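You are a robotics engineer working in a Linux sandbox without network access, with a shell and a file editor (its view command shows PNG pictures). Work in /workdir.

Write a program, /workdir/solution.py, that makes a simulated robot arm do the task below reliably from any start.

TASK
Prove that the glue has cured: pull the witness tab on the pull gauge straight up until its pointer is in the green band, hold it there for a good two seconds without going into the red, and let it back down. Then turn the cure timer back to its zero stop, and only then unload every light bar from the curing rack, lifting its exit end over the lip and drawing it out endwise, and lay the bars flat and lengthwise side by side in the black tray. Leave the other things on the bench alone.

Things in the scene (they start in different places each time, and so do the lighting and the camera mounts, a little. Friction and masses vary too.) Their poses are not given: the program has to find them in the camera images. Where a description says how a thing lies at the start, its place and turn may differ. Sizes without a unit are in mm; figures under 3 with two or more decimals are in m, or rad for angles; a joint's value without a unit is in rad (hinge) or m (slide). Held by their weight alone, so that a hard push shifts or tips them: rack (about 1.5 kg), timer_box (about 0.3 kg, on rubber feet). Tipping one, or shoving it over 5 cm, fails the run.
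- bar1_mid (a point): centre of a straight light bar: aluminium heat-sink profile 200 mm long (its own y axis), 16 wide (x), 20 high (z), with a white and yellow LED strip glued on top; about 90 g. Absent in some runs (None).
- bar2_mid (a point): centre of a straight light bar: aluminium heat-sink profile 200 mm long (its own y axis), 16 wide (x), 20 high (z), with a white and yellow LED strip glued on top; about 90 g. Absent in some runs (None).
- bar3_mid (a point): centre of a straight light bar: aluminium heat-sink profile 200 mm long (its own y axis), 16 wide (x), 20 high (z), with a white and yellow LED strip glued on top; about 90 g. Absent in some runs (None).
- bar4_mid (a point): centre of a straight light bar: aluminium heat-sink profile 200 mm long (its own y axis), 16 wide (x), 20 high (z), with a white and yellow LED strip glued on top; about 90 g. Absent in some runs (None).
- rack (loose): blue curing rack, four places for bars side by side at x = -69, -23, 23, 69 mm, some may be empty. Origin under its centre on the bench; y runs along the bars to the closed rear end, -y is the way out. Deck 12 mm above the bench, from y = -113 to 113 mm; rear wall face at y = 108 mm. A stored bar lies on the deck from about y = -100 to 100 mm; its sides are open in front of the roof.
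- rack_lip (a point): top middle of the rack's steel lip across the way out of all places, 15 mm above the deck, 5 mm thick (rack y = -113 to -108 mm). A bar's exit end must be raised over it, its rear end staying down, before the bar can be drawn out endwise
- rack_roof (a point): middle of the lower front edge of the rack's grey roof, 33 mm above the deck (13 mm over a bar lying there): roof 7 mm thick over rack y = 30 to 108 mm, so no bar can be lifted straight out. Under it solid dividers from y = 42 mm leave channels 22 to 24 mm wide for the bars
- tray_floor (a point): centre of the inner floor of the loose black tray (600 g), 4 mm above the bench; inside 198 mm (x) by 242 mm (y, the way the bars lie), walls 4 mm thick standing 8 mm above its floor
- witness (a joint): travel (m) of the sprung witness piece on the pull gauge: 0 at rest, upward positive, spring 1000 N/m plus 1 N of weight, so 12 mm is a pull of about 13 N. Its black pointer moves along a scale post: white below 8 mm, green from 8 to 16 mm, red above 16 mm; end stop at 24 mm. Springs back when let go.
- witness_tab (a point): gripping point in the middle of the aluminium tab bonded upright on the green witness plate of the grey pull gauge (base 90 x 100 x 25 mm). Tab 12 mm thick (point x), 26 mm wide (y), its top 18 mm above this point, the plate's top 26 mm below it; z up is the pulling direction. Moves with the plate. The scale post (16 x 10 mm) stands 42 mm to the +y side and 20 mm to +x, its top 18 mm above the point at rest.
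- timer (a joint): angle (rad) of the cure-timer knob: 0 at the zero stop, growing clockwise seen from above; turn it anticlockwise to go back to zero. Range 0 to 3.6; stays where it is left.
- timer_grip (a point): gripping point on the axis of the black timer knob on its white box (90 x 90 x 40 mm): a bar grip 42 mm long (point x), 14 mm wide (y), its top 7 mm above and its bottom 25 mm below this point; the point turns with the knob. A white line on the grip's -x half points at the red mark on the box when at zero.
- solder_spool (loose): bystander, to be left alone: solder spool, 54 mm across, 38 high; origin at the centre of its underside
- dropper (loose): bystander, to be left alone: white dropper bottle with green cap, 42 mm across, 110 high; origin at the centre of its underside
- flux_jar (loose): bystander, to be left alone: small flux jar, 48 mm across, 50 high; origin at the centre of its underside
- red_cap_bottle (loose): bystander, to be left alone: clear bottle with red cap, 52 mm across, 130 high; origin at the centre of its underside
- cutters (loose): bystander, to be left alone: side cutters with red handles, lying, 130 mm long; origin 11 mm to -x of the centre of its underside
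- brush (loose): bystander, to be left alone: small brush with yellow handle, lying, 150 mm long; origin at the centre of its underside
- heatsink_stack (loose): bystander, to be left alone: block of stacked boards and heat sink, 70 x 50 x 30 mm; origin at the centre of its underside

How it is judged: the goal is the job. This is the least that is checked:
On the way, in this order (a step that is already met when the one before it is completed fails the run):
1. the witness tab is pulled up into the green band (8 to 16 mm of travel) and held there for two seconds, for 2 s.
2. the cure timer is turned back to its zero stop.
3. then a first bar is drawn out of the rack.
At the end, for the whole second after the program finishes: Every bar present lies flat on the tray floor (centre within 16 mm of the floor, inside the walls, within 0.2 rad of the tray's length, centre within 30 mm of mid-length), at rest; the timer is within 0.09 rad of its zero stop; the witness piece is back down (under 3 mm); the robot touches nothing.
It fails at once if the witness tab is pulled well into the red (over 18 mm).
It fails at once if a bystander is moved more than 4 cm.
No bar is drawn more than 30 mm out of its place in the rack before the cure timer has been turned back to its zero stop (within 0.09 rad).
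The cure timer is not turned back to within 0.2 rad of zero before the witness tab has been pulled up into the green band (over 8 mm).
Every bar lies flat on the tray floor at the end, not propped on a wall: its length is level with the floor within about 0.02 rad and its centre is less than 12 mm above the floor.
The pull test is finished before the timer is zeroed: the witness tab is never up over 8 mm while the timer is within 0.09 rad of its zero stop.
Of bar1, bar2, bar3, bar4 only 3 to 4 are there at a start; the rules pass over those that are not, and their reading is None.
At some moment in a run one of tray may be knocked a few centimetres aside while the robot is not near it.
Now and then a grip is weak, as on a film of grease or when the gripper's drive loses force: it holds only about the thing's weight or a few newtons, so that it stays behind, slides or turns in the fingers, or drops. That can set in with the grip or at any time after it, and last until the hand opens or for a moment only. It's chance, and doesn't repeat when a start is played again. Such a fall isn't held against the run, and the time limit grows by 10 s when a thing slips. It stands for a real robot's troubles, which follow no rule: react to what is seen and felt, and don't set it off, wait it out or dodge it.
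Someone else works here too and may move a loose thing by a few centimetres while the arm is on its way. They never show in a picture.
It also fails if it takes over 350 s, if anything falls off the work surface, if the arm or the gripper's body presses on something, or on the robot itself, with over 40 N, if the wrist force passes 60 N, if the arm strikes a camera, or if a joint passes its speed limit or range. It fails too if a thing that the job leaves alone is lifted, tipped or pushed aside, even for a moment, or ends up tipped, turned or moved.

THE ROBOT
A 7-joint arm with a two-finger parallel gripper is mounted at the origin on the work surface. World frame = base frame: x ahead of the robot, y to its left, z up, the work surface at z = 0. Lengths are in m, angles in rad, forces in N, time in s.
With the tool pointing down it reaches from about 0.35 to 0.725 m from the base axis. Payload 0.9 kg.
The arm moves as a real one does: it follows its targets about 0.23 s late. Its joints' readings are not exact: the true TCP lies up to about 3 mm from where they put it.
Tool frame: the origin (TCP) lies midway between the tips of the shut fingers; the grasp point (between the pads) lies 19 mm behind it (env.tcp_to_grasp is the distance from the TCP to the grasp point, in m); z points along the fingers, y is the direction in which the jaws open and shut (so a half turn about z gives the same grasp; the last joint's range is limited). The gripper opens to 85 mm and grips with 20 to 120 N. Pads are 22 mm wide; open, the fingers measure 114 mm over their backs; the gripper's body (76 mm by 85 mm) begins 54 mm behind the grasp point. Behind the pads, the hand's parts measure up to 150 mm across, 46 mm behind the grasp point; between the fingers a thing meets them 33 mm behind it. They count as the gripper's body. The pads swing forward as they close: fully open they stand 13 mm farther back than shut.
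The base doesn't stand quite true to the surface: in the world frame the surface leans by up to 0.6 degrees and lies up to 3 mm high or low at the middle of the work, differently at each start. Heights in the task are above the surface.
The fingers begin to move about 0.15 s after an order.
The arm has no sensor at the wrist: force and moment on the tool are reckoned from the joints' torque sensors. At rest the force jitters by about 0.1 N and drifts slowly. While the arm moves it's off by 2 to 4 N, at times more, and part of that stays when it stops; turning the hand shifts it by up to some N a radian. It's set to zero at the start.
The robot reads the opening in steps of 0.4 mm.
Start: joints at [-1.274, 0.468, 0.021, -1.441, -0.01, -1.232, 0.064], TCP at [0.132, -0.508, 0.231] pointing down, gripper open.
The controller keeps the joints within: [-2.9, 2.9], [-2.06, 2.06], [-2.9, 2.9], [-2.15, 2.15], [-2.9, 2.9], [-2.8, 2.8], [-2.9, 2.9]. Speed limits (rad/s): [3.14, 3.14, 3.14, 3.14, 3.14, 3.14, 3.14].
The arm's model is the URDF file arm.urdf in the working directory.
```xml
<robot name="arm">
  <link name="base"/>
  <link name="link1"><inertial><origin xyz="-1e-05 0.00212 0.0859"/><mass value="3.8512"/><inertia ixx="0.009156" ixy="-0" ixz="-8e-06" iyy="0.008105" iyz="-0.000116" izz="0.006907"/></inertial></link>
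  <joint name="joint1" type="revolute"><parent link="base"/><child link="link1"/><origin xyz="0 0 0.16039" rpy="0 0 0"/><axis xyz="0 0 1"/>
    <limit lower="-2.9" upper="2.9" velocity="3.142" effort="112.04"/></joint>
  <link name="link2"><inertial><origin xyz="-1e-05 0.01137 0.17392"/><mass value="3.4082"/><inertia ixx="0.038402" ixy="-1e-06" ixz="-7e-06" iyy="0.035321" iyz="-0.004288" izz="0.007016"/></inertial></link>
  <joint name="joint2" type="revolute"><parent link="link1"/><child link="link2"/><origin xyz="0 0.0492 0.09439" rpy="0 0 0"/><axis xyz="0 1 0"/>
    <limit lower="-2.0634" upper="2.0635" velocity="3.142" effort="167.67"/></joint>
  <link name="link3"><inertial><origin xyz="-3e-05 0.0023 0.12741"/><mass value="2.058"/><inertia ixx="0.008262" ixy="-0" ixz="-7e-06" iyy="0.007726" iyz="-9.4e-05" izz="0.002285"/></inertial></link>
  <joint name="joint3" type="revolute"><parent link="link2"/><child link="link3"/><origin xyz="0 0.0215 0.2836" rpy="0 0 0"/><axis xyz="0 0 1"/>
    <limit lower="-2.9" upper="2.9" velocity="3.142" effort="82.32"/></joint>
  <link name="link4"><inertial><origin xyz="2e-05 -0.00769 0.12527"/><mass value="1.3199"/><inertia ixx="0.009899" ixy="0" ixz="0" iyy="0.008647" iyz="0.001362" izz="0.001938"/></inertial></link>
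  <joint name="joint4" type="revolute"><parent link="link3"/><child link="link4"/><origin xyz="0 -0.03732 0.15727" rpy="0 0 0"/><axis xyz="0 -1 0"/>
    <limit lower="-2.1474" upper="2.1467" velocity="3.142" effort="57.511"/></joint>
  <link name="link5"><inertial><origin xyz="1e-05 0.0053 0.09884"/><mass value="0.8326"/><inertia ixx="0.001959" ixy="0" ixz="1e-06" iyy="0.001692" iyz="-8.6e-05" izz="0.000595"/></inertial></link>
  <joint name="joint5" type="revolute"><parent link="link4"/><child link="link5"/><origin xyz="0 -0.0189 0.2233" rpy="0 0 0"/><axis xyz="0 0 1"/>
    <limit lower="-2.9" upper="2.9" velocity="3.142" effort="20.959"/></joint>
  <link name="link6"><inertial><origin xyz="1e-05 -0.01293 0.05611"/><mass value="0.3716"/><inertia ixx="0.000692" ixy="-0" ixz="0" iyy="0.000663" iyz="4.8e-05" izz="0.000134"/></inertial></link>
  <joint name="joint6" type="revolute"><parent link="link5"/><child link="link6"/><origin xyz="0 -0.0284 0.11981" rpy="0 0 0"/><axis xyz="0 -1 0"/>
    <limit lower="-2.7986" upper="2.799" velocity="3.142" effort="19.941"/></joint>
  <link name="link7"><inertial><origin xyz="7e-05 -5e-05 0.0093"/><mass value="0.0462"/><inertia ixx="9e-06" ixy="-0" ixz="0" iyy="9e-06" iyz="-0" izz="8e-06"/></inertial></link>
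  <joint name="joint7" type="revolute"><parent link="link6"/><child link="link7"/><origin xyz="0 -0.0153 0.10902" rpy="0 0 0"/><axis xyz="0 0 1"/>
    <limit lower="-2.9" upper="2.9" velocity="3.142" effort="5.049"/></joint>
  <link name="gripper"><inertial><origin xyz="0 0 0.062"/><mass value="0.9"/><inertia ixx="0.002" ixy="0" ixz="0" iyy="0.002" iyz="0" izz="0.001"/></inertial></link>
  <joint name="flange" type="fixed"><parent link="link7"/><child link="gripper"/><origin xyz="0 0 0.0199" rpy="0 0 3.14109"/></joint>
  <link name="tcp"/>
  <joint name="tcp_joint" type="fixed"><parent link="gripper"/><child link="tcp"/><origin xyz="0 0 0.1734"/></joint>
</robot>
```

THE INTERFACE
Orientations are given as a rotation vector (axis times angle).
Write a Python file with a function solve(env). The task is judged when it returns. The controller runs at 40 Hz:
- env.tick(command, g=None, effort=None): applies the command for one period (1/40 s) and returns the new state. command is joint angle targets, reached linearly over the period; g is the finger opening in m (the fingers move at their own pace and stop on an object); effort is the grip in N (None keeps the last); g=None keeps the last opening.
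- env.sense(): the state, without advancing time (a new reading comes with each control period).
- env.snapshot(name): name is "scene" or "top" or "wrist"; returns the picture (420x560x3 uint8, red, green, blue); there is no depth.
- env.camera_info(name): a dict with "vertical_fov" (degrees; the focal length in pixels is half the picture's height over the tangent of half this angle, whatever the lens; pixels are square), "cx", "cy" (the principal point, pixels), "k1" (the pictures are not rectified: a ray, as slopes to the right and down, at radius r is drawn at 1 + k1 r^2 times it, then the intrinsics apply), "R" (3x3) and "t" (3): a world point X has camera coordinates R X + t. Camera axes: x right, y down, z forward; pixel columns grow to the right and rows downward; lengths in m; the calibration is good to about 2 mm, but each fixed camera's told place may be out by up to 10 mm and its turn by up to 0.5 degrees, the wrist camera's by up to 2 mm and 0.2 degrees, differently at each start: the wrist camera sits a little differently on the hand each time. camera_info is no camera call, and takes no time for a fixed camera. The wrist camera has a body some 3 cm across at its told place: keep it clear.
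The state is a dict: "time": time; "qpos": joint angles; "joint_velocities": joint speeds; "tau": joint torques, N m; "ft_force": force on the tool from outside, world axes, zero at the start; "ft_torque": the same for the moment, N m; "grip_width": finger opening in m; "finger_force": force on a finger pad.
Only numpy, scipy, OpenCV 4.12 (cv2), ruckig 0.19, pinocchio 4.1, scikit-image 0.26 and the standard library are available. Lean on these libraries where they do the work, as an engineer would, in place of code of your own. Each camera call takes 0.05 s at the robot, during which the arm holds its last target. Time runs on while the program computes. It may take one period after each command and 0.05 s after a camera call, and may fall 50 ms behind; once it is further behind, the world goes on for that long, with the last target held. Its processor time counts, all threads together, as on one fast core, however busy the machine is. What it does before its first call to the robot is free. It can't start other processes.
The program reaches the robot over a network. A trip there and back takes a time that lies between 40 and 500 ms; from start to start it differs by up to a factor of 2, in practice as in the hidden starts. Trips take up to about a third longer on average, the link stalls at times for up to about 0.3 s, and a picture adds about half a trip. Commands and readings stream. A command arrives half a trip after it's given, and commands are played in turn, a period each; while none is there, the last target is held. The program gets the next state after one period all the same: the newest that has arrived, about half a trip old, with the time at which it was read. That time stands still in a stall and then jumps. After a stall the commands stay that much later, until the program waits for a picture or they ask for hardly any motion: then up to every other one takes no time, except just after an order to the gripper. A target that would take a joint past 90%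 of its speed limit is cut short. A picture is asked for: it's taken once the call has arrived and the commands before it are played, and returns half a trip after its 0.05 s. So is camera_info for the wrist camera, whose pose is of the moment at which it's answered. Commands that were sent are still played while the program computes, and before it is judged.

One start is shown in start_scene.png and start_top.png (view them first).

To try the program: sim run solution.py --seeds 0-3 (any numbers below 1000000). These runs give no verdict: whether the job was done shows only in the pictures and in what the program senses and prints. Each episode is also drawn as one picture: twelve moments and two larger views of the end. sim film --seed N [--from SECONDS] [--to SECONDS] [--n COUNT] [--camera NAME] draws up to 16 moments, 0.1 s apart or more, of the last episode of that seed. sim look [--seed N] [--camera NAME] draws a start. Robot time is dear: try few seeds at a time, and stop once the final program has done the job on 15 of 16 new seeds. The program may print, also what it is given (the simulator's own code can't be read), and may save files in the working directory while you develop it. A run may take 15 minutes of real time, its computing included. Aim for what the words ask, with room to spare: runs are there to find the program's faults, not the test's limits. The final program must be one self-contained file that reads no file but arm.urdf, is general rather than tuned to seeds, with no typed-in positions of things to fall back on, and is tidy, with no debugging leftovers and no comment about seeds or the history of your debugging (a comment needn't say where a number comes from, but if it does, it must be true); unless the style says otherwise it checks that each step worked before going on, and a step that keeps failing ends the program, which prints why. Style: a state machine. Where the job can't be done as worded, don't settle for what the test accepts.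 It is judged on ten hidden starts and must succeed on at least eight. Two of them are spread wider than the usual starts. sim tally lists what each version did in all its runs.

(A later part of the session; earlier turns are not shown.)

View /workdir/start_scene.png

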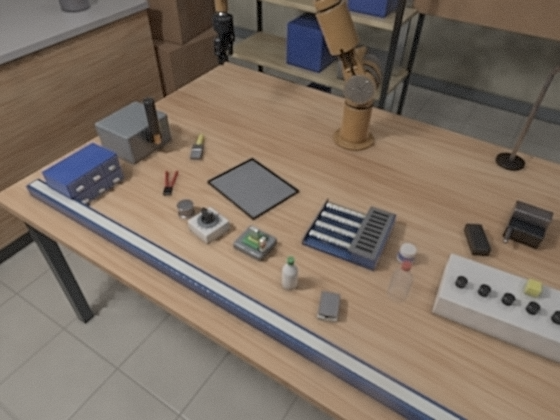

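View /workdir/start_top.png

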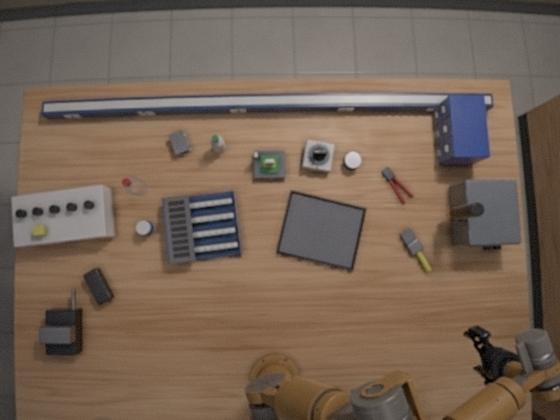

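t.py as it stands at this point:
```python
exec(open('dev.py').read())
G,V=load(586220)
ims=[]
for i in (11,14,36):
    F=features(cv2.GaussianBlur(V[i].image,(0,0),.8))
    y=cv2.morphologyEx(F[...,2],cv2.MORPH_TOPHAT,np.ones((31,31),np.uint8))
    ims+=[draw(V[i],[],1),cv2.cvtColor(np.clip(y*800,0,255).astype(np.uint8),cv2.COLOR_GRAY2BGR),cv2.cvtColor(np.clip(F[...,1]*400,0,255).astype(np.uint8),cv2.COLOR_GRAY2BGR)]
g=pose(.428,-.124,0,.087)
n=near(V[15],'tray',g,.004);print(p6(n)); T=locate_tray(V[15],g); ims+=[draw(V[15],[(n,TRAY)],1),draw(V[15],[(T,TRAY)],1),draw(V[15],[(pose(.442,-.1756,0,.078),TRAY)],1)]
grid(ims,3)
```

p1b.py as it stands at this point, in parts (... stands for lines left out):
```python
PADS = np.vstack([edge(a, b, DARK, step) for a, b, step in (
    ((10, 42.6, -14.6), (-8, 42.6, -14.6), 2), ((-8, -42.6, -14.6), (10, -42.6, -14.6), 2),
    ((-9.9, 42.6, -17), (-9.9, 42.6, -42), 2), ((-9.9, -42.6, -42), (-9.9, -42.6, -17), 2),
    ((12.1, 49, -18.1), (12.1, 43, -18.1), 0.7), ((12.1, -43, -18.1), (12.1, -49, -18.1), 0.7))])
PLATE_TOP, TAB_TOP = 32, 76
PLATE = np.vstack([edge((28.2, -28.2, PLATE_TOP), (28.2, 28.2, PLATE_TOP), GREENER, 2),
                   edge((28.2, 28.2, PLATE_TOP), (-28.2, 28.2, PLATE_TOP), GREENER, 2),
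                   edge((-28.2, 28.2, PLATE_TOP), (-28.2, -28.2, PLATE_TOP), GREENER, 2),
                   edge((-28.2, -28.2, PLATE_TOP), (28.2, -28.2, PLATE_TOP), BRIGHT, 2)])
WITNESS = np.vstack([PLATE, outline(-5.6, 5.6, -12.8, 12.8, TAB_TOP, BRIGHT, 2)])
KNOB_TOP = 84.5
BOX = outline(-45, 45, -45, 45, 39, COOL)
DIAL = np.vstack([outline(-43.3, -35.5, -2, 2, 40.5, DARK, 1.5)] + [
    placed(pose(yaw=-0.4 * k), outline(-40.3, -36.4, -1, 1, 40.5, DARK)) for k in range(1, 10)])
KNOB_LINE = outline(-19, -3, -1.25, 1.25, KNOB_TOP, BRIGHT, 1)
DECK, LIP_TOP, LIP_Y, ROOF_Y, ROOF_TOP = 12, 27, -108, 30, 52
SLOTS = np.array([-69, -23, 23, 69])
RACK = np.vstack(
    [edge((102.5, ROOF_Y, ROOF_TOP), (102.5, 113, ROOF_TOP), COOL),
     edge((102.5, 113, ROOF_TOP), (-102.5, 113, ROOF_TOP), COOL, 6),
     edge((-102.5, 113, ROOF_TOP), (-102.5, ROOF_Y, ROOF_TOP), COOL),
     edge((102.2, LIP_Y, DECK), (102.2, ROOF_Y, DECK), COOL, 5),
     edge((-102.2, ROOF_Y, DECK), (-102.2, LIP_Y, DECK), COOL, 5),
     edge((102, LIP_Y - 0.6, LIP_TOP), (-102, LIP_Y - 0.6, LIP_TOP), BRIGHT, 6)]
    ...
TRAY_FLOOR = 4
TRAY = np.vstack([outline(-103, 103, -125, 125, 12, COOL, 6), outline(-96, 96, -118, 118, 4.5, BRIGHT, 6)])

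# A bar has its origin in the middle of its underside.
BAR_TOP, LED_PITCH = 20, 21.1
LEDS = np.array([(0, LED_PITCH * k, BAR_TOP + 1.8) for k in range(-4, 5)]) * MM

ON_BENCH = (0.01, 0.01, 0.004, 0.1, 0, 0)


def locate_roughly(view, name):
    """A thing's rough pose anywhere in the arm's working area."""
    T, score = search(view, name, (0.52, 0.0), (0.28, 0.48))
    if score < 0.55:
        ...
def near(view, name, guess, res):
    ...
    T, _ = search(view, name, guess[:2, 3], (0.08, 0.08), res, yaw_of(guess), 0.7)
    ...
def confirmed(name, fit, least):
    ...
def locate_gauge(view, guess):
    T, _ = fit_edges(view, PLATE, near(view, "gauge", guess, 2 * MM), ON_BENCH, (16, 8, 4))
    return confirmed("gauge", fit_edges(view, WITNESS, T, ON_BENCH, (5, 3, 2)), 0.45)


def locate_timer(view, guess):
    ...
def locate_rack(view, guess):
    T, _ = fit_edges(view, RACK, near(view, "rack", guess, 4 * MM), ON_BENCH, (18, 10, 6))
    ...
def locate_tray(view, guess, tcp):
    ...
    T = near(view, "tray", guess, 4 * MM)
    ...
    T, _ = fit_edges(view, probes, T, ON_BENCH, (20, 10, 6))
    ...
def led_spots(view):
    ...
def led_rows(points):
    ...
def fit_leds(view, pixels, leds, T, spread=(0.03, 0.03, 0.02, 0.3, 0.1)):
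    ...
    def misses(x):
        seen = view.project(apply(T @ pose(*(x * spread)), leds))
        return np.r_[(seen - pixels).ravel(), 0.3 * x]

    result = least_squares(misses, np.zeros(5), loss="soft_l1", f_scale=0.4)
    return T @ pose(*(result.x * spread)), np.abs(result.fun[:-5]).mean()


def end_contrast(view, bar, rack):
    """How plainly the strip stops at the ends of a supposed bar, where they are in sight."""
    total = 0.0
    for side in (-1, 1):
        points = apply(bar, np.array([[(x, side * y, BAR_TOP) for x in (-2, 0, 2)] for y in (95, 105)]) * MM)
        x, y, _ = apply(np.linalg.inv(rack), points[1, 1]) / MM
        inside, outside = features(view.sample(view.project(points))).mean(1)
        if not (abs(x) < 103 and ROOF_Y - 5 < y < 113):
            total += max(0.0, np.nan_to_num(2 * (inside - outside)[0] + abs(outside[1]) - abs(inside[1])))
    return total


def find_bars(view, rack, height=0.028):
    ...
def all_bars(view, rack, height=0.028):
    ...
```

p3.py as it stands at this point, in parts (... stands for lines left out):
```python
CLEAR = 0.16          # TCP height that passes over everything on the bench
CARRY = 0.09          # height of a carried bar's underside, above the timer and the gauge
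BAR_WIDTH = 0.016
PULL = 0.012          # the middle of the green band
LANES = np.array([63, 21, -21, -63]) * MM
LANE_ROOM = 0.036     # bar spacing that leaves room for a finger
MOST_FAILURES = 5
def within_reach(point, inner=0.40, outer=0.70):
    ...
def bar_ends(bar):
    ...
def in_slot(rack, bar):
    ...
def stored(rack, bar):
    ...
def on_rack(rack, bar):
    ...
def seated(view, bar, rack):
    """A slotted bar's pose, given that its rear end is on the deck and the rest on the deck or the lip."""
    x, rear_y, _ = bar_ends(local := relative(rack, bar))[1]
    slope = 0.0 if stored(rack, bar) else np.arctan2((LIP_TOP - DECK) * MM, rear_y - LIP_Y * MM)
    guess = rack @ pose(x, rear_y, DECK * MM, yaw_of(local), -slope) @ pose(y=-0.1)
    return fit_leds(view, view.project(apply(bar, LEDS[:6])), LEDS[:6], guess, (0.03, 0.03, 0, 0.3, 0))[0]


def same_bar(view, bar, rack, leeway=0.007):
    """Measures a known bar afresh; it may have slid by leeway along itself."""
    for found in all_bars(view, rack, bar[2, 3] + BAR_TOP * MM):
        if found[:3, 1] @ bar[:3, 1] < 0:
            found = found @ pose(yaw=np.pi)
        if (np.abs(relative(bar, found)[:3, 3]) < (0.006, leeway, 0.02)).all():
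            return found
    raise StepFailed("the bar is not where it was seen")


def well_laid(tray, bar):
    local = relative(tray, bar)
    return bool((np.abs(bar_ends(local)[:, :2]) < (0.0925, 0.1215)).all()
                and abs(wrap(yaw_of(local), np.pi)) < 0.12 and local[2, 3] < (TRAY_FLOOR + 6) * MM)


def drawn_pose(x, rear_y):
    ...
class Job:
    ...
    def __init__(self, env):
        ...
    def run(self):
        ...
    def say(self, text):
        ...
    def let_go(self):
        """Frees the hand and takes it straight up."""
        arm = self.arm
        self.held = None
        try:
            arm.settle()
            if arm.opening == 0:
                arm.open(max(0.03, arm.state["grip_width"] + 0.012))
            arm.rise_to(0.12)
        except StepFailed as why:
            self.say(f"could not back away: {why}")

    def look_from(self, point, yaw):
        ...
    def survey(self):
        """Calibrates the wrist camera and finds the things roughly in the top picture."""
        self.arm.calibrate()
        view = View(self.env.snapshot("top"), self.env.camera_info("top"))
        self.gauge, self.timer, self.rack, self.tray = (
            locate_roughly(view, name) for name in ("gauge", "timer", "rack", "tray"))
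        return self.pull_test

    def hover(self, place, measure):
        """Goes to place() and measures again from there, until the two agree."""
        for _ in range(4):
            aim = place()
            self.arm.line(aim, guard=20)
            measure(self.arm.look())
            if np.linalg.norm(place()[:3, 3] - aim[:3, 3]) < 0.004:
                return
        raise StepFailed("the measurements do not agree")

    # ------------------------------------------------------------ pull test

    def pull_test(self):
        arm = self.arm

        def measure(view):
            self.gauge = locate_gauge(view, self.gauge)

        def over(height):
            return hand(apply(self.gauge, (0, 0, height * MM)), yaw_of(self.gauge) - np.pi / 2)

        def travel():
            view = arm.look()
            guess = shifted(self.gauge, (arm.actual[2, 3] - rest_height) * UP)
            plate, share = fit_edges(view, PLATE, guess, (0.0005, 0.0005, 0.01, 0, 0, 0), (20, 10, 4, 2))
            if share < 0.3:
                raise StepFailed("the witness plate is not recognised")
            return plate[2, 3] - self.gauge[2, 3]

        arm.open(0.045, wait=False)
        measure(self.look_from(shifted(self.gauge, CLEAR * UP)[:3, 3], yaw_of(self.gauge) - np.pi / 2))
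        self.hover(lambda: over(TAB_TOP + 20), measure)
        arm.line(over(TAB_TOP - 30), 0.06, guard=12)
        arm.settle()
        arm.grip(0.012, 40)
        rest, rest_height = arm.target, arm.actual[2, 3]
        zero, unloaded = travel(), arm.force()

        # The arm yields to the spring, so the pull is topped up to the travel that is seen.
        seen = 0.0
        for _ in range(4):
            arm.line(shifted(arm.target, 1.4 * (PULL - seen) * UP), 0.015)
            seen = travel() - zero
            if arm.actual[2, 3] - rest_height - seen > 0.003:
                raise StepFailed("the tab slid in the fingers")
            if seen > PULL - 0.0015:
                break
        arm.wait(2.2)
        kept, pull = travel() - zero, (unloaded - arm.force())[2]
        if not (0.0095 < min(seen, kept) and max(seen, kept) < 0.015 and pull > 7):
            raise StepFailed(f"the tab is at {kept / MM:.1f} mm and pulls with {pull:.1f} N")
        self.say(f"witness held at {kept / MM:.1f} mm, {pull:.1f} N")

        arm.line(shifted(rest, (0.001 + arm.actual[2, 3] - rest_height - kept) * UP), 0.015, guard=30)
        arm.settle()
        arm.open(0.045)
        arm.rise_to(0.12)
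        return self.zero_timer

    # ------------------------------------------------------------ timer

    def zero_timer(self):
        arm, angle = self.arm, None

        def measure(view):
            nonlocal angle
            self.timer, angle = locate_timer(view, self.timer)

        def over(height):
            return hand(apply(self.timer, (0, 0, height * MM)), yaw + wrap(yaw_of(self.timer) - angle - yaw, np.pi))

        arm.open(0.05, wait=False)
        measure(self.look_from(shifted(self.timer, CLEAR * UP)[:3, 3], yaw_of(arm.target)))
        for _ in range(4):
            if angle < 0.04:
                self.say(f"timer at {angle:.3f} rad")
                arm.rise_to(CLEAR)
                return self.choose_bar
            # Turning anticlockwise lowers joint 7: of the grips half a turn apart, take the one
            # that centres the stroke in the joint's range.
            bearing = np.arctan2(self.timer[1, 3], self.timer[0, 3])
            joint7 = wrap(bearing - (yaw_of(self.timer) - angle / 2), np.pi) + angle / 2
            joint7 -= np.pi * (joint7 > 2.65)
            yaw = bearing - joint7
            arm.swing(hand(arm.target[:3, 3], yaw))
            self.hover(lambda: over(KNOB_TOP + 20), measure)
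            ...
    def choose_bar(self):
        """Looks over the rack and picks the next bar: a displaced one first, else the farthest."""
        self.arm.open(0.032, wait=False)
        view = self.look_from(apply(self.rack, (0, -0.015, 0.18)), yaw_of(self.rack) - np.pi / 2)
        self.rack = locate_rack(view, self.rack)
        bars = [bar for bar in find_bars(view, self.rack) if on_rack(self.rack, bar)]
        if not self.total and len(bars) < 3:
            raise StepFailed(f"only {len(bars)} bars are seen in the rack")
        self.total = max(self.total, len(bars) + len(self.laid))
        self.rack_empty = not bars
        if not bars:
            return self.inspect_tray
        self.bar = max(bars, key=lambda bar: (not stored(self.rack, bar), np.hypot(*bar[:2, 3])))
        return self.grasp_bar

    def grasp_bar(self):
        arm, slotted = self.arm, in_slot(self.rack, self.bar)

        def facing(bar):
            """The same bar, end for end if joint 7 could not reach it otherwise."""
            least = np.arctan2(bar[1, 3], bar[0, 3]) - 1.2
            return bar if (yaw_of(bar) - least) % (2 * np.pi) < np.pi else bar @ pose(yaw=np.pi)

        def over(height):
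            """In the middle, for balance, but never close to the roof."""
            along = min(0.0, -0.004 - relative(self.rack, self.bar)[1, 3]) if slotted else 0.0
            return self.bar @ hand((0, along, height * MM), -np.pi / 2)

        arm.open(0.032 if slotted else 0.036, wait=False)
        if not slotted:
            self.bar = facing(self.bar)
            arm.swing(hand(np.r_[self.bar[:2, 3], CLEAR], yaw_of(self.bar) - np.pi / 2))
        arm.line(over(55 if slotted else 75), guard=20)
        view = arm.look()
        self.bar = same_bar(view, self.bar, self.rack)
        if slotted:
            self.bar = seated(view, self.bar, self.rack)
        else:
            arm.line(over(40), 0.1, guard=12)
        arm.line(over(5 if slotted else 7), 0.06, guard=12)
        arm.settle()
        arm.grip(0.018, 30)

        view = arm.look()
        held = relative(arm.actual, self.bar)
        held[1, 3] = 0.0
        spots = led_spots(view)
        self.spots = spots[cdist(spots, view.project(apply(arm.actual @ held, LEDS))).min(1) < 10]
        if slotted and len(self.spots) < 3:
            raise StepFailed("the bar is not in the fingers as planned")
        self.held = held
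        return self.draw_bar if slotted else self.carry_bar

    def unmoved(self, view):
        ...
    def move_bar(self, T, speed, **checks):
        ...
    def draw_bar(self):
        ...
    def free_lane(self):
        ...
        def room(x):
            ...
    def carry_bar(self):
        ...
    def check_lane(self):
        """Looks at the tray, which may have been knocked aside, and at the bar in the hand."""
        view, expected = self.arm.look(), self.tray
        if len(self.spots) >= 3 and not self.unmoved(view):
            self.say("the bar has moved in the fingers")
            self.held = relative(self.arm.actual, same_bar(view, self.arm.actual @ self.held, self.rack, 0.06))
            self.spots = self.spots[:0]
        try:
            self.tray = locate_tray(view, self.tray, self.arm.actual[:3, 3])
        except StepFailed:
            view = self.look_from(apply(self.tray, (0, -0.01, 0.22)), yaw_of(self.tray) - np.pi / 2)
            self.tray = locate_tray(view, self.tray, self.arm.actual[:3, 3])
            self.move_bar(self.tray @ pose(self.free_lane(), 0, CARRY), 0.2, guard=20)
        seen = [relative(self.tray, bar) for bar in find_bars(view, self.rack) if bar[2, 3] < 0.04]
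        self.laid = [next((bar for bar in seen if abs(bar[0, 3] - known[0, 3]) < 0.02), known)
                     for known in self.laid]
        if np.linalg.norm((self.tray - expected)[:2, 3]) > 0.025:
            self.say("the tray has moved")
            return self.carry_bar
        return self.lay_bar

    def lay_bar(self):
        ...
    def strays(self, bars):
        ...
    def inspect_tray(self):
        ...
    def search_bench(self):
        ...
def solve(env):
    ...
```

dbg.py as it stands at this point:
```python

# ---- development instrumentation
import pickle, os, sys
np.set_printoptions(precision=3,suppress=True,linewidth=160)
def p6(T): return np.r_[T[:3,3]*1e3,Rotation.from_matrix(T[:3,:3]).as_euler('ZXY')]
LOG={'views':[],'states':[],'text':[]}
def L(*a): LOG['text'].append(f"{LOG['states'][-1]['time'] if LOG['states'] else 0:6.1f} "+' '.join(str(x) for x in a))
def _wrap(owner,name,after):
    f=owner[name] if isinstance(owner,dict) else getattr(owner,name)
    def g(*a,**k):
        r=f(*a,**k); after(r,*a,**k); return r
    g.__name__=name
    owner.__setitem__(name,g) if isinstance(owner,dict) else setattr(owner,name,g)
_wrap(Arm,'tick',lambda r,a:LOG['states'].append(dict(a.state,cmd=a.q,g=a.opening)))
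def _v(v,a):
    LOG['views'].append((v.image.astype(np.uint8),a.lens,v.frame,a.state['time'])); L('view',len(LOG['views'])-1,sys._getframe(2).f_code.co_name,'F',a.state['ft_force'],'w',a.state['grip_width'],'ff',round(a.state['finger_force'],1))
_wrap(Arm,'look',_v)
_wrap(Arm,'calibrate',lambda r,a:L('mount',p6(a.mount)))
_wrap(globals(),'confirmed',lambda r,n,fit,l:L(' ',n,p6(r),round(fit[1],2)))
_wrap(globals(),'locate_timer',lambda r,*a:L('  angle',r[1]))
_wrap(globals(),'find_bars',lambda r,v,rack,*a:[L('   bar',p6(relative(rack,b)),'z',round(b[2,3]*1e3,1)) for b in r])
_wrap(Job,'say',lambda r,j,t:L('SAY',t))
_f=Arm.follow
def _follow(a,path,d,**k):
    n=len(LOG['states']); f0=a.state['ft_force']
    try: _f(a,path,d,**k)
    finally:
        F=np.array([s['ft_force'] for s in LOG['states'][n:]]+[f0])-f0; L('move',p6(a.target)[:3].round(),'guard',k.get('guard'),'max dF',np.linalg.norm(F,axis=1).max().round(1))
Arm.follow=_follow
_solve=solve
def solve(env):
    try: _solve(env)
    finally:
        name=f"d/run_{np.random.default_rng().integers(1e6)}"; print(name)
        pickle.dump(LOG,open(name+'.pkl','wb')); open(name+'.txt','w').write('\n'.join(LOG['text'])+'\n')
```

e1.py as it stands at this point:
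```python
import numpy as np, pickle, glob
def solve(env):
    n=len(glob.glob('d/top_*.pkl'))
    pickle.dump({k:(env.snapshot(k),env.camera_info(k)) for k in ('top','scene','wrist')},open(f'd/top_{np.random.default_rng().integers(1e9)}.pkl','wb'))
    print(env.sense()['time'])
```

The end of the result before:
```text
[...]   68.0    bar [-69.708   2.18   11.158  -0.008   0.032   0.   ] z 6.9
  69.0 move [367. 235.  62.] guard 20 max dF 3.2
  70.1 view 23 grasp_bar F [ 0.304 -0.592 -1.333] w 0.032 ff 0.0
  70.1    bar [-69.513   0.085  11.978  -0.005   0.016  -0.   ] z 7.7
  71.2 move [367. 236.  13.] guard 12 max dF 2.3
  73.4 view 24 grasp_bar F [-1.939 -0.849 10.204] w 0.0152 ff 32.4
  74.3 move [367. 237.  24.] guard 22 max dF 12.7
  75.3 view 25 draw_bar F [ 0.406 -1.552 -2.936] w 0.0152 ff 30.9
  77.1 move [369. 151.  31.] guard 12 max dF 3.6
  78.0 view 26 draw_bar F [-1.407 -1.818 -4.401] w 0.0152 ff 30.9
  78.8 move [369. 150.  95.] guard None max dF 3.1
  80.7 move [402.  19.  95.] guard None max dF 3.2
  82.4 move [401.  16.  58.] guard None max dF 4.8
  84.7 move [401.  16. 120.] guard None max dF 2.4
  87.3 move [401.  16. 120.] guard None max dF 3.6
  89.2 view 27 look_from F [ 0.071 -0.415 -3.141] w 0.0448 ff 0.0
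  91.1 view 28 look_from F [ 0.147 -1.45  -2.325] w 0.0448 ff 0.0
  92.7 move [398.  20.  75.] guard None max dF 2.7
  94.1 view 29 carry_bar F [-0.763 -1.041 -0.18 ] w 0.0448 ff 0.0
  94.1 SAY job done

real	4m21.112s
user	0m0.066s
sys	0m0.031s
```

```bash
cd /workdir; cat > t.py <<'E'
exec(open('dev.py').read())
G,V=load()
ims=[]
for i in (5,6,7,8,19,20,21,27,28,29,15,0):
    im=draw(V[i],[],1)
    for p in led_spots(V[i]): cv2.circle(im,tuple(int(x) for x in p.round()),2,(0,0,255),-1)
    ims.append(im)
grid(ims,4)
E
python t.py
```

View /workdir/m.png

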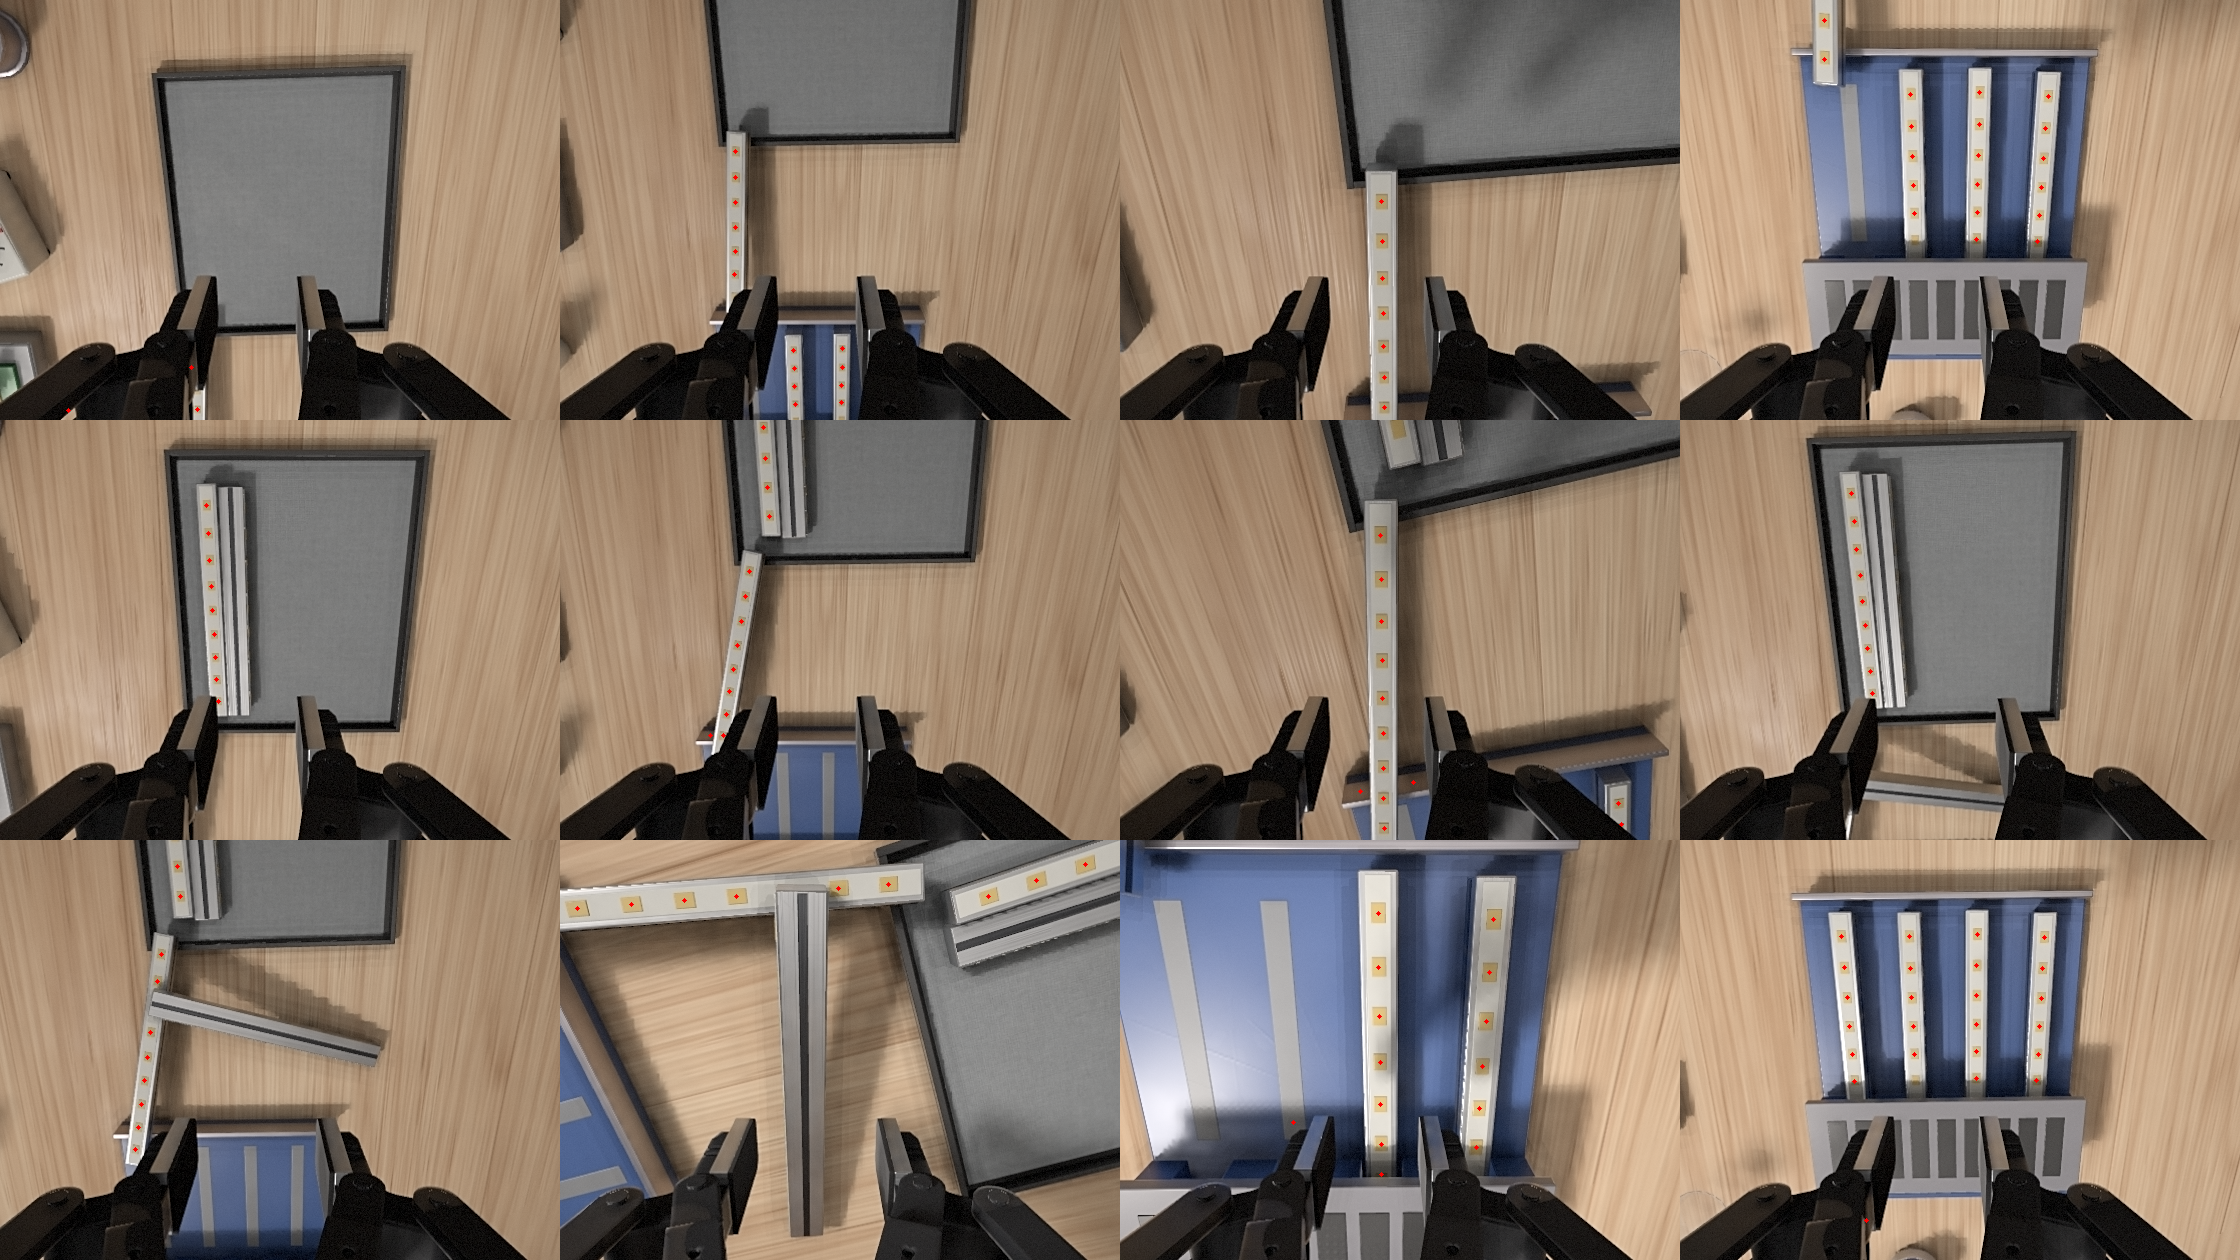

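```bash
cd /workdir; python - <<'E'
s=open('p1b.py').read()
a=s.index('def end_contrast'); 
s=s[:a]+'''def obscured(view, points):
    """Which points are outside the picture or behind the black fingers in its lower part."""
    pixels = view.project(np.asarray(points))
    level = view.sample(pixels[None])[0].mean(-1)
    return np.isnan(level) | ((pixels[:, 1] > 0.63 * view.image.shape[0]) & (level < 65))


def under_roof(rack, points):
    x, y, z = apply(np.linalg.inv(rack), points).T / MM
    return (np.abs(x) < 103) & (ROOF_Y - 3 < y) & (y < 113) & (z < ROOF_TOP)


def end_contrast(view, bar, rack):
    """How plainly the strip stops at the ends of a supposed bar, where they are in sight."""
    total = 0.0
    for side in (-1, 1):
        points = apply(bar, np.array([[(x, side * y, BAR_TOP) for x in (-5, 5)] for y in (94, 106)]) * MM)
        if not (obscured(view, points[1]) | under_roof(rack, points[1])).any():
            inside, outside = features(view.sample(view.project(points))).mean(1)
            total += max(0.0, np.nan_to_num(2 * (inside - outside)[0] + abs(outside[1]) - abs(inside[1])))
    return total


def aligned(bar, frame):
    """The same bar, its y axis pointing the frame's way."""
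    return bar if bar[:3, 1] @ frame[:3, 1] > 0 else bar @ pose(yaw=np.pi)


def upright_bars(view, rack, height=0.028):
    """Poses of the bars whose LEDs show, at about the given height."""
    spots = led_spots(view)
    spots = spots[~under_roof(rack, view.on_plane(spots, height))]
    points, bars = view.on_plane(spots, height), []
    for members, places in led_rows(points):
        along, start = np.polyfit(places, points[members], 1)
        T = pose(*(start + 4 * along - LEDS[4]), yaw=np.arctan2(-along[0], along[1]))
        T, miss = fit_leds(view, spots[members], LEDS[places], T)
        if miss < 1.0:
            shifts = [T @ pose(y=-k * LED_PITCH * MM) for k in range(9 - places.max())]
            bars.append(aligned(max(shifts, key=lambda bar: end_contrast(view, bar, rack)), rack))
    return bars


def toppled_bars(view, rack, upright, height):
    """Poses of bars lying on a side, known by the dark groove between two bare metal bands."""
    level, warmth, _ = np.moveaxis(features(cv2.GaussianBlur(view.image, (0, 0), 0.7)), -1, 0)
    size = 2 * round(4 * MM * view.f / (view.eye[2] - height)) + 1
    disc = cv2.getStructuringElement(cv2.MORPH_ELLIPSE, (size, size))
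    groove = (cv2.morphologyEx(level, cv2.MORPH_BLACKHAT, disc) > 0.17) & (np.abs(warmth) < 0.25)
    count, labels, boxes, _ = cv2.connectedComponentsWithStats(groove.astype(np.uint8))
    bars = []
    for label in np.flatnonzero(boxes[1:, 2:4].max(1) > 60) + 1:
        points = view.on_plane(np.argwhere(labels == label)[:, ::-1], height)
        line = cv2.fitLine(points[:, :2].astype(np.float32), cv2.DIST_L1, 0, 1e-4, 1e-3).ravel()
        T = pose(line[2], line[3], height - SIDE_TOP * MM, np.arctan2(-line[0], line[1]))
        across, along, _ = apply(np.linalg.inv(T), points).T
        along = along[np.abs(across) < 3 * MM]
        if len(along) < len(points) / 2 or not 0.08 < np.ptp(along) < 0.25:
            continue
        ends = np.array([along.min(), along.max()])
        cut = obscured(view, apply(T, [(0, y, SIDE_TOP * MM) for y in ends + (-0.006, 0.006)]))
        T = T @ pose(y=ends.mean() + (int(cut[1]) - int(cut[0])) * (0.2 - np.ptp(ends)) / 2)
        T, share = fit_edges(view, SIDE, T, (0.005, 0.01, 0.01, 0.03, 0.05, 0), (8, 4, 2, 2))
        bands = apply(T, np.array([[(x, y, SIDE_TOP) for y in range(-80, 81, 10)] for x in (-6, 0, 6)]) * MM)
        left, middle, right = features(np.nanmedian(view.sample(view.project(bands)), axis=1))
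        metal = all(band[0] > middle[0] + 0.17 and abs(band[1]) < 0.2 for band in (left, right))
        apart = all(np.abs(relative(bar, T)[:2, 3] / (0.014, 0.1)).max() > 1 for bar in upright + bars)
        if share > 0.45 and metal and apart and abs(left[0] - right[0]) < 0.12:
            bars.append(aligned(T, rack))
    return bars


def all_bars(view, rack, height=0.025):
    upright = upright_bars(view, rack, height)
    return upright + toppled_bars(view, rack, upright, height - 0.004)

'''
s=s.replace('''ON_BENCH =''','''SIDE_TOP = 16
SIDE = np.vstack([outline(-10, 10, -100, 100, SIDE_TOP, BRIGHT + COOL, 4),
                  edge((2.2, -96, SIDE_TOP), (2.2, 96, SIDE_TOP), DARK, 4),
                  edge((-2.2, 96, SIDE_TOP), (-2.2, -96, SIDE_TOP), DARK, 4)])

ON_BENCH =''')
s=s.replace('''    return confirmed("gauge"''','''    # The plate is square; the long side of the yellow glue patch tells how the tab stands.
    patch = np.array([[(x, y, PLATE_TOP + 2) for x in (-9, 9) for y in (-15.5, 15.5)]]) * MM
    turned = T @ pose(yaw=-np.copysign(np.pi / 2, yaw_of(T)))
    T = max((T, turned), key=lambda T: features(view.sample(view.project(apply(T, patch))))[..., 1].mean())
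    return confirmed("gauge"''')
open('p1b.py','w').write(s)

s=open('p3.py').read()
s=s.replace("for bar in find_bars(view, self.rack) if on_rack","for bar in upright_bars(view, self.rack) if on_rack")
s=s.replace("for bar in find_bars(view, self.rack) if bar[2, 3] < 0.04","for bar in upright_bars(view, self.rack) if bar[2, 3] < 0.04")
a=s.index('def same_bar'); b=s.index('def well_laid')
s=s[:a]+'''def same_bar(view, bar, rack, leeway):
    """Measures a known bar afresh; it may be out by leeway (x, y, z in its own frame)."""
    found = [aligned(T, bar) for T in all_bars(view, rack, bar[2, 3] + BAR_TOP * MM)]
    misses = [np.abs(relative(bar, T)[:3, 3] / leeway).max() for T in found]
    if not found or min(misses) > 1:
        raise StepFailed("the bar is not where it was seen")
    return found[np.argmin(misses)]


'''+s[b:]
s=s.replace("(0.0925, 0.1215)","(0.09, 0.119)")
a=s.index('        arm.open(0.032 if slotted'); b=s.index('        arm.settle()\n        arm.grip(0.018')
s=s[:a]+'''        def measure(view):
            self.bar = facing(same_bar(view, self.bar, self.rack, (0.018, 0.07, 0.03)))

        if slotted:
            arm.open(0.032, wait=False)
            arm.line(over(55), guard=20)
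            view = arm.look()
            self.bar = seated(view, same_bar(view, self.bar, self.rack, (0.006, 0.008, 0.012)), self.rack)
            arm.line(over(5), 0.06, guard=12)
        else:
            arm.open(0.034, wait=False)
            self.bar = facing(self.bar)
            arm.swing(hand(np.r_[self.bar[:2, 3], CLEAR], yaw_of(self.bar) - np.pi / 2))
            self.hover(lambda: over(95), measure, 0.008)
            arm.line(over(45), 0.1, guard=12)
            arm.line(over(7), 0.04, guard=12)
'''+s[b:]
s=s.replace("def hover(self, place, measure):","def hover(self, place, measure, tolerance=0.004):").replace("aim[:3, 3]) < 0.004","aim[:3, 3]) < tolerance")
s=s.replace("self.held = relative(self.arm.actual, same_bar(view, self.arm.actual @ self.held, self.rack, 0.06))",
"bar = same_bar(view, self.arm.actual @ self.held, self.rack, (0.006, 0.07, 0.03))\n            self.held = relative(self.arm.actual, bar)")
s=s.replace("self.total = max(self.total, len(bars) + len(self.laid))","self.total = min(len(SLOTS), max(self.total, len(bars) + len(self.laid)))")
open('p3.py','w').write(s)
E
sed -i "s/'find_bars'/'upright_bars'/" dbg.py
sed -i "s/^_wrap(Job,'say'/_wrap(globals(),'toppled_bars',lambda r,v,rack,*a:[L('   TOPPLED',p6(relative(rack,b)),'z',round(b[2,3]*1e3,1)) for b in r])\n&/" dbg.py
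cat > t.py <<'E'
exec(open('dev.py').read())
G,V=load(790703); R=pose(.4363,.2416,-.0043,.015)
for i in range(len(V)):
    t=time.time();u=upright_bars(V[i],R); b=toppled_bars(V[i],R,u,.021)
    if i in (5,6,7,15,19,20,21,27,28,29) or b: print(i,round(time.time()-t,2),*['\n   '+str(p6(relative(R,x))) for x in u],*['\n  T'+str(p6(relative(R,x))) for x in b])
G,V=load(586220)
for i in range(len(V)):
    b=toppled_bars(V[i],R,upright_bars(V[i],R),.021)
    if b: print('false',i,[p6(x) for x in b])
print(p6(locate_gauge(V[0],pose(.665,.046,0,-.16))),p6(locate_gauge(V[0],pose(.665,.046,0,1.4))))
E
python t.py; sim run e1.py --seeds 100-123 | grep -c ran
```

```bash
cd /workdir; cat > t4.py <<'E'
exec(open('dev.py').read())
ims=[]
for f in sorted(glob.glob('d/s*.pkl'))+sorted(glob.glob('d/top_*.pkl'),key=os.path.getmtime):
    v=View(*pickle.load(open(f,'rb'))['top'])
    P={n:search(v,n,(.52,0),(.28,.48)) for n in LOOKS}; R=P['rack'][0]
    F=features(v.image); n,l,b,c=cv2.connectedComponentsWithStats(((F[...,2]>.25)&(F[...,1]<.15)).astype(np.uint8))
    g=v.on_plane(c[1:],.105); g=[p for p in g if np.linalg.norm(p[:2]-P['gauge'][0][:2,3])>.07 and p[0]>.4 and p[0]<.9]
    print(f[-8:],*[np.round([*T[:2,3],yaw_of(T),s],2) for T,s in P.values()],[(apply(np.linalg.inv(R),p)[:2]*1e3).round() for p in g],[(relative(R,P[k][0])[:2,3]*1e3).round() for k in('gauge','timer')])
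E
python t4.py
```

```text
5 0.5
6 0.59 
   [  69.644 -188.066   21.41    -0.064    0.08     0.   ] 
   [ -22.303 -106.814   13.38    -0.004    0.005    0.   ] 
   [ 24.202 -80.686   9.169  -0.003   0.013   0.   ]
7 0.41 
   [  68.969 -189.03    21.079   -0.06     0.087   -0.   ]
15 0.15 
   [-23.58   -2.165  12.337  -0.003   0.021  -0.   ] 
   [-69.807   0.382  11.315  -0.007   0.015  -0.   ]
19 1.06 
   [  27.384 -400.319    2.791    0.026    0.015   -0.   ] 
  T[   8.577 -398.789    4.92     0.057    0.275    0.   ]
20 0.8 
   [  58.194 -190.551   21.723   -0.206    0.072    0.   ] 
   [  25.931 -401.04     3.519    0.018   -0.009    0.   ] 
  T[  10.857 -396.1    -26.052    0.023   -0.001    0.   ]
21 0.46 
   [  57.736 -190.797   20.277   -0.204    0.094    0.   ]
27 1.19 
   [  27.232 -401.043    3.456    0.024    0.002    0.   ] 
  T[  13.071 -400.181  -17.955    0.025    0.023    0.   ] 
  T[ -28.838 -218.054   25.753    1.255   -0.209   -0.   ]
28 0.49 
   [  58.613 -189.664   19.998   -0.204    0.099    0.   ] 
  T[ -38.556 -209.66    10.72     1.302   -0.06    -0.   ]
29 0.41 
   [  58.467 -191.156   19.961   -0.207    0.088    0.   ] 
  T[ -39.113 -212.529   13.308    1.268   -0.062   -0.   ]
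false 0 [array([ 912.533,  429.34 , -327.144,   -0.388,   -0.627,   -0.   ])]
[665.699  46.739  -1.175  -0.16    0.      0.   ] [665.7    46.744  -1.2    -0.16    0.      0.   ]
24
<string>:237: RuntimeWarning: All-NaN slice encountered
```

```text
d/s0.pkl [0.5  0.28 0.09 0.92] [ 0.41 -0.21 -0.17  0.91] [ 0.66 -0.18 -0.09  0.86] [ 0.63  0.07 -0.09  0.89] [array([183., -69.])] [array([ 111., -471.]), array([ 109., -226.])]
d/s1.pkl [ 0.5   0.2  -0.09  0.9 ] [ 0.43 -0.12  0.09  0.95] [ 0.68  0.05 -0.17  0.85] [ 0.67 -0.13 -0.26  0.91] [array([253., -25.])] [array([ 184., -132.]), array([ 192., -308.])]
/s10.pkl [ 0.46  0.26 -0.09  0.93] [ 0.43 -0.18 -0.    0.91] [ 0.66 -0.12 -0.09  0.88] [0.7  0.04 0.35 0.93] [array([200., -64.])] [array([ 236., -353.]), array([ 258., -190.])]
/s11.pkl [ 0.49  0.22 -0.09  0.93] [ 0.49 -0.22 -0.09  0.92] [ 0.69 -0.15 -0.17  0.88] [0.71 0.04 0.35 0.9 ] [array([193., -15.])] [array([ 228., -354.]), array([ 235., -156.])]
d/s2.pkl [ 0.54  0.17 -0.09  0.89] [ 0.44 -0.22 -0.09  0.94] [ 0.7  -0.02 -0.35  0.84] [ 0.67 -0.2   0.09  0.9 ] [array([161.,   8.])] [array([ 176., -173.]), array([ 160., -359.])]
d/s3.pkl [ 0.44  0.24 -0.    0.91] [ 0.44 -0.19 -0.    0.93] [ 0.71  0.01 -0.    0.81] [ 0.7  -0.15  0.35  0.86] [array([273., -59.])] [array([ 276., -224.]), array([ 264., -384.])]
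d/s4.pkl [ 0.51  0.16 -0.09  0.91] [ 0.42 -0.19 -0.17  0.91] [ 0.67 -0.13 -0.    0.85] [ 0.68  0.06 -0.17  0.91] [array([175.,  31.])] [array([ 185., -281.]), array([184., -84.])]
d/s5.pkl [ 0.56  0.28 -0.09  0.9 ] [ 0.5  -0.22 -0.09  0.86] [ 0.69  0.07 -0.09  0.87] [ 0.68 -0.08  0.35  0.9 ] [array([153., -68.])] [array([ 146., -200.]), array([ 147., -349.])]
d/s6.pkl [ 0.54  0.24 -0.09  0.91] [ 0.41 -0.2   0.17  0.95] [ 0.66 -0.1  -0.09  0.83] [0.68 0.03 0.   0.9 ] [array([175., -33.])] [array([ 145., -325.]), array([ 153., -191.])]
d/s7.pkl [ 0.49  0.16 -0.    0.89] [ 0.44 -0.14 -0.09  0.91] [0.69 0.02 0.26 0.89] [ 0.64 -0.14  0.35  0.91] [array([225.,  35.])] [array([ 196., -136.]), array([ 148., -300.])]
d/s8.pkl [0.44 0.22 0.09 0.92] [ 0.46 -0.23 -0.    0.93] [ 0.68  0.06 -0.09  0.88] [ 0.66 -0.16 -0.17  0.88] [array([317., -50.])] [array([ 221., -180.]), array([ 178., -401.])]
d/s9.pkl [0.53 0.24 0.09 0.9 ] [ 0.46 -0.12  0.17  0.94] [ 0.69  0.05 -0.26  0.88] [ 0.67 -0.13  0.26  0.92] [array([188., -60.])] [array([ 147., -206.]), array([ 111., -383.])]
2155.pkl [ 0.54  0.28 -0.    0.9 ] [ 0.49 -0.14  0.09  0.84] [ 0.68 -0.19  0.26  0.84] [ 0.7   0.04 -0.26  0.88] [array([154., -65.])] [array([ 140., -472.]), array([ 156., -236.])]
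9142.pkl [ 0.5   0.24 -0.09  0.91] [ 0.49 -0.22 -0.09  0.91] [ 0.7  -0.11 -0.    0.84] [0.65 0.06 0.52 0.85] [array([211., -48.])] [array([ 226., -334.]), array([ 163., -170.])]
1269.pkl [ 0.55  0.26 -0.    0.91] [ 0.51 -0.16 -0.    0.82] [ 0.69 -0.04  0.09  0.8 ] [ 0.7  -0.17  0.    0.88] [array([152., -53.])] [array([ 140., -300.]), array([ 144., -432.])]
8310.pkl [ 0.54  0.2  -0.09  0.89] [ 0.45 -0.17  0.17  0.93] [ 0.71  0.03 -0.09  0.86] [ 0.65 -0.17  0.09  0.89] [array([196., -18.])] [array([ 190., -148.]), array([ 147., -353.])]
9107.pkl [ 0.46  0.22 -0.    0.92] [ 0.44 -0.23  0.09  0.91] [ 0.65 -0.12  0.26  0.87] [0.68 0.05 0.09 0.88] [array([226., -16.])] [array([ 188., -332.]), array([ 216., -168.])]
9024.pkl [ 0.5   0.22 -0.09  0.92] [ 0.48 -0.14  0.09  0.86] [ 0.68  0.   -0.    0.85] [ 0.66 -0.14 -0.09  0.9 ] [array([166., -33.])] [array([ 198., -196.]), array([ 186., -337.])]
3010.pkl [ 0.51  0.16 -0.    0.91] [ 0.52 -0.14  0.09  0.9 ] [ 0.71  0.04 -0.26  0.87] [ 0.71 -0.12 -0.17  0.91] [array([228.,  34.])] [array([ 200., -120.]), array([ 196., -280.])]
7754.pkl [0.55 0.24 0.09 0.91] [ 0.43 -0.19  0.26  0.91] [ 0.72 -0.03 -0.17  0.87] [ 0.64 -0.18  0.35  0.94] [array([ 162., -104.])] [array([ 143., -290.]), array([  59., -431.])]
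5468.pkl [ 0.52  0.25 -0.09  0.91] [ 0.42 -0.26 -0.26  0.95] [0.67 0.05 0.17 0.84] [ 0.65 -0.1   0.35  0.9 ] [array([193., -45.])] [array([ 161., -187.]), array([ 157., -332.])]
7373.pkl [ 0.51  0.16 -0.    0.89] [ 0.52 -0.14  0.17  0.85] [ 0.7  -0.1   0.09  0.77] [ 0.7   0.03 -0.17  0.86] [array([193.,  36.])] [array([ 196., -268.]), array([ 188., -132.])]
2609.pkl [ 0.53  0.24 -0.09  0.93] [ 0.45 -0.2  -0.09  0.91] [ 0.65 -0.19 -0.09  0.8 ] [ 0.65 -0.01 -0.35  0.9 ] [array([177., -37.])] [array([ 158., -424.]), array([ 142., -245.])]
4154.pkl [ 0.49  0.21 -0.    0.93] [ 0.43 -0.22 -0.    0.92] [ 0.63 -0.01 -0.    0.84] [ 0.66 -0.17  0.35  0.85] [array([208.,  -2.])] [array([ 140., -220.]), array([ 164., -380.])]
9829.pkl [ 0.45  0.28 -0.09  0.91] [ 0.44 -0.11  0.26  0.94] [ 0.67 -0.12  0.17  0.85] [0.71 0.06 0.   0.83] [array([289., -15.])] [array([ 254., -375.]), array([ 278., -197.])]
0833.pkl [ 0.5   0.16 -0.    0.91] [ 0.47 -0.14 -0.09  0.89] [ 0.68 -0.15 -0.    0.84] [0.68 0.07 0.26 0.91] [array([248.,  18.])] [array([ 180., -312.]), array([188., -92.])]
7613.pkl [0.54 0.16 0.09 0.89] [ 0.43 -0.23 -0.17  0.92] [ 0.65 -0.2  -0.35  0.87] [ 0.69 -0.02  0.26  0.81] [array([169.,  -7.])] [array([  80., -368.]), array([ 132., -192.])]
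9418.pkl [0.45 0.24 0.09 0.89] [ 0.49 -0.17 -0.09  0.87] [ 0.7   0.   -0.17  0.75] [ 0.69 -0.19  0.09  0.84] [array([231., -94.])] [array([ 230., -261.]), array([ 197., -451.])]
5253.pkl [ 0.5   0.22 -0.    0.9 ] [ 0.44 -0.22 -0.17  0.92] [ 0.69  0.05 -0.09  0.85] [ 0.65 -0.14  0.17  0.83] [array([209., -24.])] [array([ 188., -168.]), array([ 144., -360.])]
0485.pkl [0.55 0.24 0.09 0.9 ] [ 0.42 -0.18  0.09  0.94] [0.7  0.05 0.26 0.85] [ 0.66 -0.18  0.35  0.89] [array([181., -85.])] [array([ 131., -196.]), array([  71., -424.])]
7404.pkl [ 0.5   0.28 -0.09  0.89] [ 0.5  -0.2   0.09  0.91] [ 0.7  -0.1   0.26  0.87] [0.7  0.05 0.17 0.91] [array([ 247., -101.])] [array([ 236., -361.]), array([ 219., -210.])]
6721.pkl [ 0.51  0.23 -0.09  0.92] [ 0.43 -0.21 -0.    0.92] [0.69 0.07 0.35 0.88] [ 0.67 -0.06 -0.09  0.93] [array([219.,  11.])] [array([ 197., -139.]), array([ 185., -277.])]
1913.pkl [ 0.5   0.18 -0.    0.92] [ 0.51 -0.18 -0.17  0.84] [0.72 0.05 0.09 0.85] [ 0.7  -0.2  -0.17  0.87] [array([193., -14.])] [array([ 212., -132.]), array([ 192., -384.])]
6915.pkl [ 0.51  0.22 -0.    0.87] [ 0.42 -0.2   0.09  0.91] [0.64 0.02 0.09 0.82] [ 0.63 -0.23 -0.09  0.83] [array([239., -14.])] [array([ 128., -196.]), array([ 120., -448.])]
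0551.pkl [ 0.5   0.22 -0.09  0.88] [ 0.5  -0.2  -0.09  0.89] [ 0.7  -0.15 -0.26  0.83] [0.68 0.08 0.17 0.87] [] [array([ 223., -346.]), array([ 188., -124.])]
8679.pkl [ 0.54  0.25 -0.09  0.85] [ 0.42 -0.17 -0.26  0.94] [ 0.68 -0.16  0.09  0.82] [0.66 0.01 0.   0.89] [] [array([ 171., -395.]), array([ 132., -229.])]
```

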